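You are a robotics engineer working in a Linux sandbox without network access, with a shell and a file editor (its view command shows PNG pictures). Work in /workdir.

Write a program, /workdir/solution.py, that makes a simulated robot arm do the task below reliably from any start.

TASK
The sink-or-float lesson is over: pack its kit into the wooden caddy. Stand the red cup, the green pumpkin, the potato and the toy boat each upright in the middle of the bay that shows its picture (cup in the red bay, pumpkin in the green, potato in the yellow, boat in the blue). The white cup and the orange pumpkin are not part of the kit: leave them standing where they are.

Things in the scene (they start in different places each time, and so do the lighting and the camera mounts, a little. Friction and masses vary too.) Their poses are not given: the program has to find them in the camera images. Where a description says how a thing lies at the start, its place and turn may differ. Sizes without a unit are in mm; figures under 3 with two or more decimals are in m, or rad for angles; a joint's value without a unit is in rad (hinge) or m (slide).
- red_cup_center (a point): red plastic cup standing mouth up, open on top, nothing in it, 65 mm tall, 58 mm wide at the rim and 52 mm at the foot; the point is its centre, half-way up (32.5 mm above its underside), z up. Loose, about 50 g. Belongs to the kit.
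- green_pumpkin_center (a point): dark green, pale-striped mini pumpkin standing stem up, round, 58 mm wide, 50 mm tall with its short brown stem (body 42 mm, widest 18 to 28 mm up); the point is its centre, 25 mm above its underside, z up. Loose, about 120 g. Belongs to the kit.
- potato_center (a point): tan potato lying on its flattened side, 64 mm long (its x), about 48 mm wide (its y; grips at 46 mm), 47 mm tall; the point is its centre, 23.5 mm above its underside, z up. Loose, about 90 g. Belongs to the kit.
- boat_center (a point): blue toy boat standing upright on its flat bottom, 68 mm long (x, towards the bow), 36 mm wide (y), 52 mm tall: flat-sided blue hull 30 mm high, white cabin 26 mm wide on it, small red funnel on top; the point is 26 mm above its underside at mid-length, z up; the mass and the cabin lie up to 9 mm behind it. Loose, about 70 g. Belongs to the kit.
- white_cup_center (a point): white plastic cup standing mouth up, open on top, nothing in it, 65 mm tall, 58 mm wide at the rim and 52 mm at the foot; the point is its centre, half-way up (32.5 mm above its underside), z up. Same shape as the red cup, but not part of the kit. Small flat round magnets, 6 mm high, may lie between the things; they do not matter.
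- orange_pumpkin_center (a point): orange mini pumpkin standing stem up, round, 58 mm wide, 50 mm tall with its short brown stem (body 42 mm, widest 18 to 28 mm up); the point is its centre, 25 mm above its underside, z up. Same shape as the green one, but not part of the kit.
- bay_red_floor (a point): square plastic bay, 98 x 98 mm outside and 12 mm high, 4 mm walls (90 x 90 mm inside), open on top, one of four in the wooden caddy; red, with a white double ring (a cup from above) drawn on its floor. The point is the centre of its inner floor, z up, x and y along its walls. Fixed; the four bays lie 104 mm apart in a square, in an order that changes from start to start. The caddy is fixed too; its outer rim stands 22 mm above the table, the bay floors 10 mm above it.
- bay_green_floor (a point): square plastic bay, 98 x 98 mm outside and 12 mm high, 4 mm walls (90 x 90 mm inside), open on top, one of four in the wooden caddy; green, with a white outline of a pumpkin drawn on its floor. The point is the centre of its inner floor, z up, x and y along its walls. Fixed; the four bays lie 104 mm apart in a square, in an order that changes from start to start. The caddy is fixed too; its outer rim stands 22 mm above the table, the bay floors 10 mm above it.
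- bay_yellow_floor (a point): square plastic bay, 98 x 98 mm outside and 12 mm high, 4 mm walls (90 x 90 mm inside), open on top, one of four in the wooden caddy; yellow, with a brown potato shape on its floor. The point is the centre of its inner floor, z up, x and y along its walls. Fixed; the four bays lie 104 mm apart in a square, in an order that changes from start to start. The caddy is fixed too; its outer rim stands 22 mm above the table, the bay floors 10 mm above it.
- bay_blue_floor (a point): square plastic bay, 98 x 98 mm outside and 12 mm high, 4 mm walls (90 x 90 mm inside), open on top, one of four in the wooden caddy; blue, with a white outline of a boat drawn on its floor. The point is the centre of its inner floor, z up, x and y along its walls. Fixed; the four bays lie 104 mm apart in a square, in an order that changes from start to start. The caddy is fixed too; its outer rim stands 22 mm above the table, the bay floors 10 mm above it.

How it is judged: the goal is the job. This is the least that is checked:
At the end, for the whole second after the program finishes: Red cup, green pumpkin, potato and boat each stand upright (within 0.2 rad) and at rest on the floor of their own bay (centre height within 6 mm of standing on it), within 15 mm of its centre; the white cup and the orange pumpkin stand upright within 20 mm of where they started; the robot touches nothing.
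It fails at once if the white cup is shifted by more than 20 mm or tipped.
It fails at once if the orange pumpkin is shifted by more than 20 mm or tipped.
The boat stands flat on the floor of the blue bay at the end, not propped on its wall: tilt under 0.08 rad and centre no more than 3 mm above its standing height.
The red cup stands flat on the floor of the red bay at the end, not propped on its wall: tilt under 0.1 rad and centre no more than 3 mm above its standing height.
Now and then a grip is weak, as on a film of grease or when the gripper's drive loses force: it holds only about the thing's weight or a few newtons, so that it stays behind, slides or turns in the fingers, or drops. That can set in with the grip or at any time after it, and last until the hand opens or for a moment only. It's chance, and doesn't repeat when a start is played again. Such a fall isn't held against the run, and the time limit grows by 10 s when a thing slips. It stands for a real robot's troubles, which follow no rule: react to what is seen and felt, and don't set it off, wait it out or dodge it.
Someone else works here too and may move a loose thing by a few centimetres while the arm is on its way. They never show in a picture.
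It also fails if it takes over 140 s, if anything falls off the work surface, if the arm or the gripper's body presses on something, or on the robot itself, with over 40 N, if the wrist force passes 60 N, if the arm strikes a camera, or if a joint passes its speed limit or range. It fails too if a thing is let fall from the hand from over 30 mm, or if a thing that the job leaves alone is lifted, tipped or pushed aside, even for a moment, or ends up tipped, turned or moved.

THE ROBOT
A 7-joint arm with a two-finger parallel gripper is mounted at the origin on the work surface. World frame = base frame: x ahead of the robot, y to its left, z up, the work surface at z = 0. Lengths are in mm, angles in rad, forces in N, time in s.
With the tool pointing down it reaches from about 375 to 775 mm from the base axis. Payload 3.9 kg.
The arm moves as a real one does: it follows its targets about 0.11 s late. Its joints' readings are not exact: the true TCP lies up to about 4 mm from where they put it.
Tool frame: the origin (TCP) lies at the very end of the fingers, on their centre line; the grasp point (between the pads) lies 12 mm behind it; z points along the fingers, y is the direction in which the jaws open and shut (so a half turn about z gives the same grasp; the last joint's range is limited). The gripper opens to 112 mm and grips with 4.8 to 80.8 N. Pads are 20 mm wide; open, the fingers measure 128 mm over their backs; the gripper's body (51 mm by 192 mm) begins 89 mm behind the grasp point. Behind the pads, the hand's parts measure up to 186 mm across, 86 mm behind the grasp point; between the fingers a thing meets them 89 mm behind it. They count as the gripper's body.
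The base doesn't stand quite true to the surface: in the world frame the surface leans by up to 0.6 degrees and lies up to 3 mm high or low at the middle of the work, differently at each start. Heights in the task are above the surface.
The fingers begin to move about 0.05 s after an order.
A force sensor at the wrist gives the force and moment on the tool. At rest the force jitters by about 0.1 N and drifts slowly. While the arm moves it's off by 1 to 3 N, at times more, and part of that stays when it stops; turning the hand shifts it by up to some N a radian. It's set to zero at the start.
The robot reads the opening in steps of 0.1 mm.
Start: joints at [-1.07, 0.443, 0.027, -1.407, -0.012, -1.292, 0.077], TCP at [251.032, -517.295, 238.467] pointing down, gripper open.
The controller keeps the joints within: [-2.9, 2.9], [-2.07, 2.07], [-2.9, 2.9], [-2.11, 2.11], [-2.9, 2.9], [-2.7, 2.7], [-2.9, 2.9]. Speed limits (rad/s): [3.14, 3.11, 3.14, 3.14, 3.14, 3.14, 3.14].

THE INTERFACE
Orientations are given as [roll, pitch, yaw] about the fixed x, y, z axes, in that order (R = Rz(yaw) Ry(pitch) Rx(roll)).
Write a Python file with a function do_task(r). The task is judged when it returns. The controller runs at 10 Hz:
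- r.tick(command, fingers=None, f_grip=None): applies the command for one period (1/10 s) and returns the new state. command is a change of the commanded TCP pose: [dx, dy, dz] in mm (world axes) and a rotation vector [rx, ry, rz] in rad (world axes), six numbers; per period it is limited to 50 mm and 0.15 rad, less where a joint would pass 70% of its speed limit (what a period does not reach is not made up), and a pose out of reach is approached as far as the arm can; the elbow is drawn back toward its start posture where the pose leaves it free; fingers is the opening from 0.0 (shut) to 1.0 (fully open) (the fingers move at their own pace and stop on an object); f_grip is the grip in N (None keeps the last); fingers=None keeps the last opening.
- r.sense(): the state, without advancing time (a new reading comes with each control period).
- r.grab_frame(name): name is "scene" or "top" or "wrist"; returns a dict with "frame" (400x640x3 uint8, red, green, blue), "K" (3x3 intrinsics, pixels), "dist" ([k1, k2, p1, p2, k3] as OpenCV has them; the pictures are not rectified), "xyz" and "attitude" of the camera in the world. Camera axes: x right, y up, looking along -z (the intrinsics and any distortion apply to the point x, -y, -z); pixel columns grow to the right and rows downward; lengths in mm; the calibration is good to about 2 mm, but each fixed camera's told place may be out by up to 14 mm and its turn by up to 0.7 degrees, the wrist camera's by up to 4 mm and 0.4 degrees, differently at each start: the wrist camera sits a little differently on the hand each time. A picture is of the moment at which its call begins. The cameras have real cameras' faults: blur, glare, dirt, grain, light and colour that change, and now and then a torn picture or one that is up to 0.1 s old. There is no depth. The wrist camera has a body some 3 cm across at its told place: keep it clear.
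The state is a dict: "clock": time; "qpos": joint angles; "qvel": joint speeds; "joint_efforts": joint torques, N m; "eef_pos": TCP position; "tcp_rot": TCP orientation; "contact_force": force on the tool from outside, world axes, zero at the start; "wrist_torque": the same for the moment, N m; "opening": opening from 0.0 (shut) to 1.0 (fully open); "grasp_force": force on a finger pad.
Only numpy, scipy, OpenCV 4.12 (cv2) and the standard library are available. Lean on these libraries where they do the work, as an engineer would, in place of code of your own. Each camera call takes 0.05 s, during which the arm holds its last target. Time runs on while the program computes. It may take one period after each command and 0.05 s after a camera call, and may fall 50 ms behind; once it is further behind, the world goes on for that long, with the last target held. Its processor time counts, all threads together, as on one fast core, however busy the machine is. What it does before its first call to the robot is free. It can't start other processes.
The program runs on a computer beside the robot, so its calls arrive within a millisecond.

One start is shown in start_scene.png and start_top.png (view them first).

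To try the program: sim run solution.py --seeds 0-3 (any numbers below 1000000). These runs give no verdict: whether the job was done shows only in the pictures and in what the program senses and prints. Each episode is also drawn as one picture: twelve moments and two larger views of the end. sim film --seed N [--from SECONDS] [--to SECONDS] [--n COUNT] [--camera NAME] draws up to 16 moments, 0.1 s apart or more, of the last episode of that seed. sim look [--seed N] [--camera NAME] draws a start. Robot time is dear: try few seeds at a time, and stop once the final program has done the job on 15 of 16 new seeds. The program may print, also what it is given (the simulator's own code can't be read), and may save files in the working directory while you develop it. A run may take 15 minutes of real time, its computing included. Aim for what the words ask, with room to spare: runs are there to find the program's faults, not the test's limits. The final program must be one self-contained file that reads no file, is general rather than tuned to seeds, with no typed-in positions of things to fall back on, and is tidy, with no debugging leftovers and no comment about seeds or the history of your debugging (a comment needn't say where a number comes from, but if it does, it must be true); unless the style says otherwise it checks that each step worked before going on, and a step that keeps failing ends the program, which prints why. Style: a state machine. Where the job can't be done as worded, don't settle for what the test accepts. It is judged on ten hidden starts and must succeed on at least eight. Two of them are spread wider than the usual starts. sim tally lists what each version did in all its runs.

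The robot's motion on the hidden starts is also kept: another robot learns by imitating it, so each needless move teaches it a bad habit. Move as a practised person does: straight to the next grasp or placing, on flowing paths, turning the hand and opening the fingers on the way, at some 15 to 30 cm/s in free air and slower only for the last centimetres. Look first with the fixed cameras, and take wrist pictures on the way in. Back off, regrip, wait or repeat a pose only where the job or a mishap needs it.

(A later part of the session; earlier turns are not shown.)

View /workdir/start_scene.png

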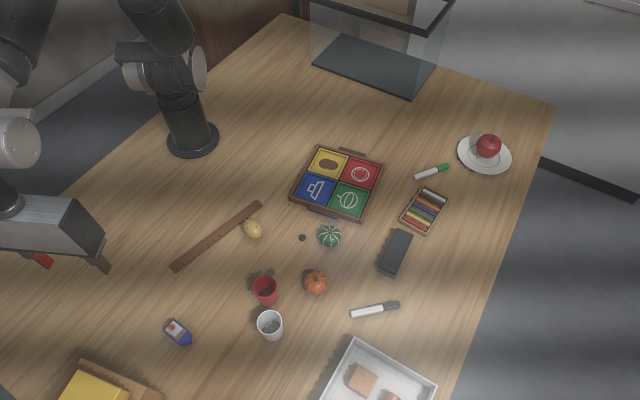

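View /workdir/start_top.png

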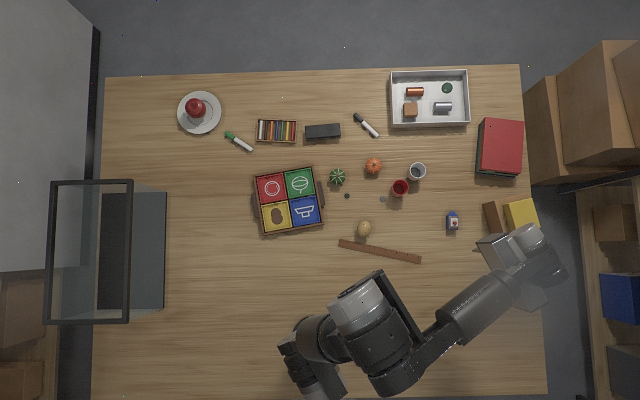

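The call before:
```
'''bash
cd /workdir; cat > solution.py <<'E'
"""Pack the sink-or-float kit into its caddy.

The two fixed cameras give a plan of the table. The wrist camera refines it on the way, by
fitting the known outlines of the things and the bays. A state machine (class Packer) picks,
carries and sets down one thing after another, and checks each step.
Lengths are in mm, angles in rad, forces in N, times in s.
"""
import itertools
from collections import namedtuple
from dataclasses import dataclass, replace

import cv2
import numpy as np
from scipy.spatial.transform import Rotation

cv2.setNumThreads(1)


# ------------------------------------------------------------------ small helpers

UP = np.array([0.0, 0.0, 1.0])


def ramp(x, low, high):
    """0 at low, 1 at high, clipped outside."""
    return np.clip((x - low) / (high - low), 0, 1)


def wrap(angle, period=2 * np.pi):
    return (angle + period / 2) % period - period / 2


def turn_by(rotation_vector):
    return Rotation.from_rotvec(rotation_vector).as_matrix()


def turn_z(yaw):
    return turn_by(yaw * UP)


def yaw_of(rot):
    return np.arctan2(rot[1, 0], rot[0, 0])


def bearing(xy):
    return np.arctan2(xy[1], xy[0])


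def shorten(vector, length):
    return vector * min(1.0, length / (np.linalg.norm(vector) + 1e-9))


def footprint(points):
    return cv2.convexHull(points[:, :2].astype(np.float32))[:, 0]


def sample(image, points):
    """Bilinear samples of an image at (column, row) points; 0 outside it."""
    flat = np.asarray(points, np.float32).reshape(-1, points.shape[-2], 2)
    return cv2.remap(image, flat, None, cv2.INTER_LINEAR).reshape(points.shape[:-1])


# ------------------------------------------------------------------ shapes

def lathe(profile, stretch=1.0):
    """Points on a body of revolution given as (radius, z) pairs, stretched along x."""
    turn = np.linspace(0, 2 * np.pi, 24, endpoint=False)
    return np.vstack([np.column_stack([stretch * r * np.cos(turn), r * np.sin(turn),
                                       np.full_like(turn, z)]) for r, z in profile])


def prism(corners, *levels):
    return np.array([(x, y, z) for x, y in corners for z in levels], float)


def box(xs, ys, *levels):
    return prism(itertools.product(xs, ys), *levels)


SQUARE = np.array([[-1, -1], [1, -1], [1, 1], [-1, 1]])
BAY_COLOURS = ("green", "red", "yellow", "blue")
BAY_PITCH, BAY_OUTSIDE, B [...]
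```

```text
30746 0.05 BAY green [-0.2  0.2] r0 q0.86 True| BAY tan [-0.6  0.2] r0 q0.99 True|
      TAB red [ 0.3 -0.6] 1.4 r0 q0.90| TAB green [0.3 0.6] -0.1 r0 q0.95| neg q0.42 r0| TAB blue [2.7 1.7] -0.0 r0 q0.97| TAB tan [0.4 1.5] 0.0 r0 q0.97| neg q0.33 r0|
33013 0.05 BAY blue [ 2.3 -1.4] r0 q1.00 True| BAY tan [-2.6 -3.5] r0 q0.92 True|
      TAB red [ 0.9 -0. ] 0.2 r0 q0.75| neg q0.44 r2| TAB green [-0.5  0.2] 0.9 r0 q0.96| TAB blue [2.5 1.8] 0.0 r0 q0.90| neg q0.33 r0| TAB tan [ 0.7 -0. ] -0.0 r0 q0.98| neg q0.41 r0|
33081 0.07 BAY red [-0.3  3.2] r0 q0.71 True| BAY green [ 2.8 -0.1] r0 q0.94 True| BAY blue [ 1.8 -2. ] r0 q0.93 True|
      TAB red [0.7 0.2] 0.9 r0 q0.78| neg q0.65 r2| TAB green [0.7 0.5] 0.4 r0 q0.99| neg q0.36 r0| TAB blue [ 0.  -1.6] -0.0 r0 q0.97| TAB tan [-0.6 -0. ] -0.1 r0 q0.92|
33355 0.04 BAY blue [ 1.5 12.6] r0 q0.88 False| BAY tan [-2.7  2.9] r0 q0.86 True|
      TAB red [ 0.3 -0.2] 1.2 r0 q0.75| TAB green [ 0.9 -1. ] 1.1 r0 q0.99| TAB blue [ 3.9 11.4] 3.1 r0 q0.95| neg q0.55 r0| TAB tan [ 0.6 -1.8] -3.1 r0 q0.96| neg q0.41 r0|
33514 0.05 BAY red [-1. -2.] r0 q0.84 True| BAY green [-2.7 -2.6] r0 q0.59 True| BAY blue [-14.2   2.3] r0 q0.97 False| BAY tan [ -4.1 -16.6] r0 q0.46 False|
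      TAB red [ 0.9 -0.7] -1.3 r0 q0.73| TAB green [-0.4 -2.1] 1.4 r0 q0.71| TAB blue [4.6 1.3] -0.0 r0 q0.82| neg q0.35 r0| TAB tan [1.9 0.9] 3.1 r0 q0.82|
33569 0.04 BAY red [ 0.4 -4. ] r0 q0.74 True| BAY green [-1.3 -0.5] r0 q0.81 True| BAY blue [ 1.9 -0.8] r0 q1.00 True| BAY tan [-1.9 -0.2] r0 q0.90 True|
      TAB red [-0.2 -0.9] 1.0 r0 q0.84| TAB green [0.3 0.3] 0.9 r0 q0.94| neg q0.52 r0| TAB blue [ 1.6 -0.4] -0.0 r0 q1.00| neg q0.22 r0| TAB tan [ 0.5 -0. ] 3.1 r0 q0.99| neg q0.28 r0|
34826 0.05 BAY red [-4.  -0.3] r0 q0.77 True| BAY green [4. 4.] r0 q0.61 True| BAY tan [ 2.9 -1. ] r0 q0.93 True|
      TAB red [-0.1 -0.2] 1.1 r0 q0.70| TAB green [0.5 1.1] 1.5 r0 q0.94| TAB blue [3.6 2.2] 0.0 r0 q0.86| neg q0.51 r2| TAB tan [ 0.9 -0. ] 0.1 r0 q0.96| neg q0.58 r0|
36001 0.05 BAY red [-0.8 -0.5] r0 q0.85 True| BAY green [-1.2  1.1] r0 q0.88 True| BAY blue [-1.1  7.5] r0 q0.99 True| BAY tan [ 1.  -0.9] r0 q0.82 True|
      TAB red [1.3 0.8] 0.6 r0 q0.74| neg q0.55 r2| TAB green [ 0.4 -0.5] -0.2 r0 q0.98| neg q0.42 r0| TAB blue [4.9 5.2] -0.1 r0 q0.77| neg q0.43 r-2| TAB tan [-0.5 -0.2] 3.1 r0 q0.98|
36691 0.05 BAY blue [4.9 0.3] r0 q1.00 True| BAY tan [-1.3 -1.4] r0 q0.79 True|
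      TAB red [0.7 1.8] 0.4 r0 q0.74| TAB green [0.8 2. ] -0.0 r0 q0.78| neg q0.54 r0| TAB blue [ 3. -2.] -0.0 r0 q0.78| TAB tan [0.6 1.8] -3.1 r0 q0.85| neg q0.49 r0|
```

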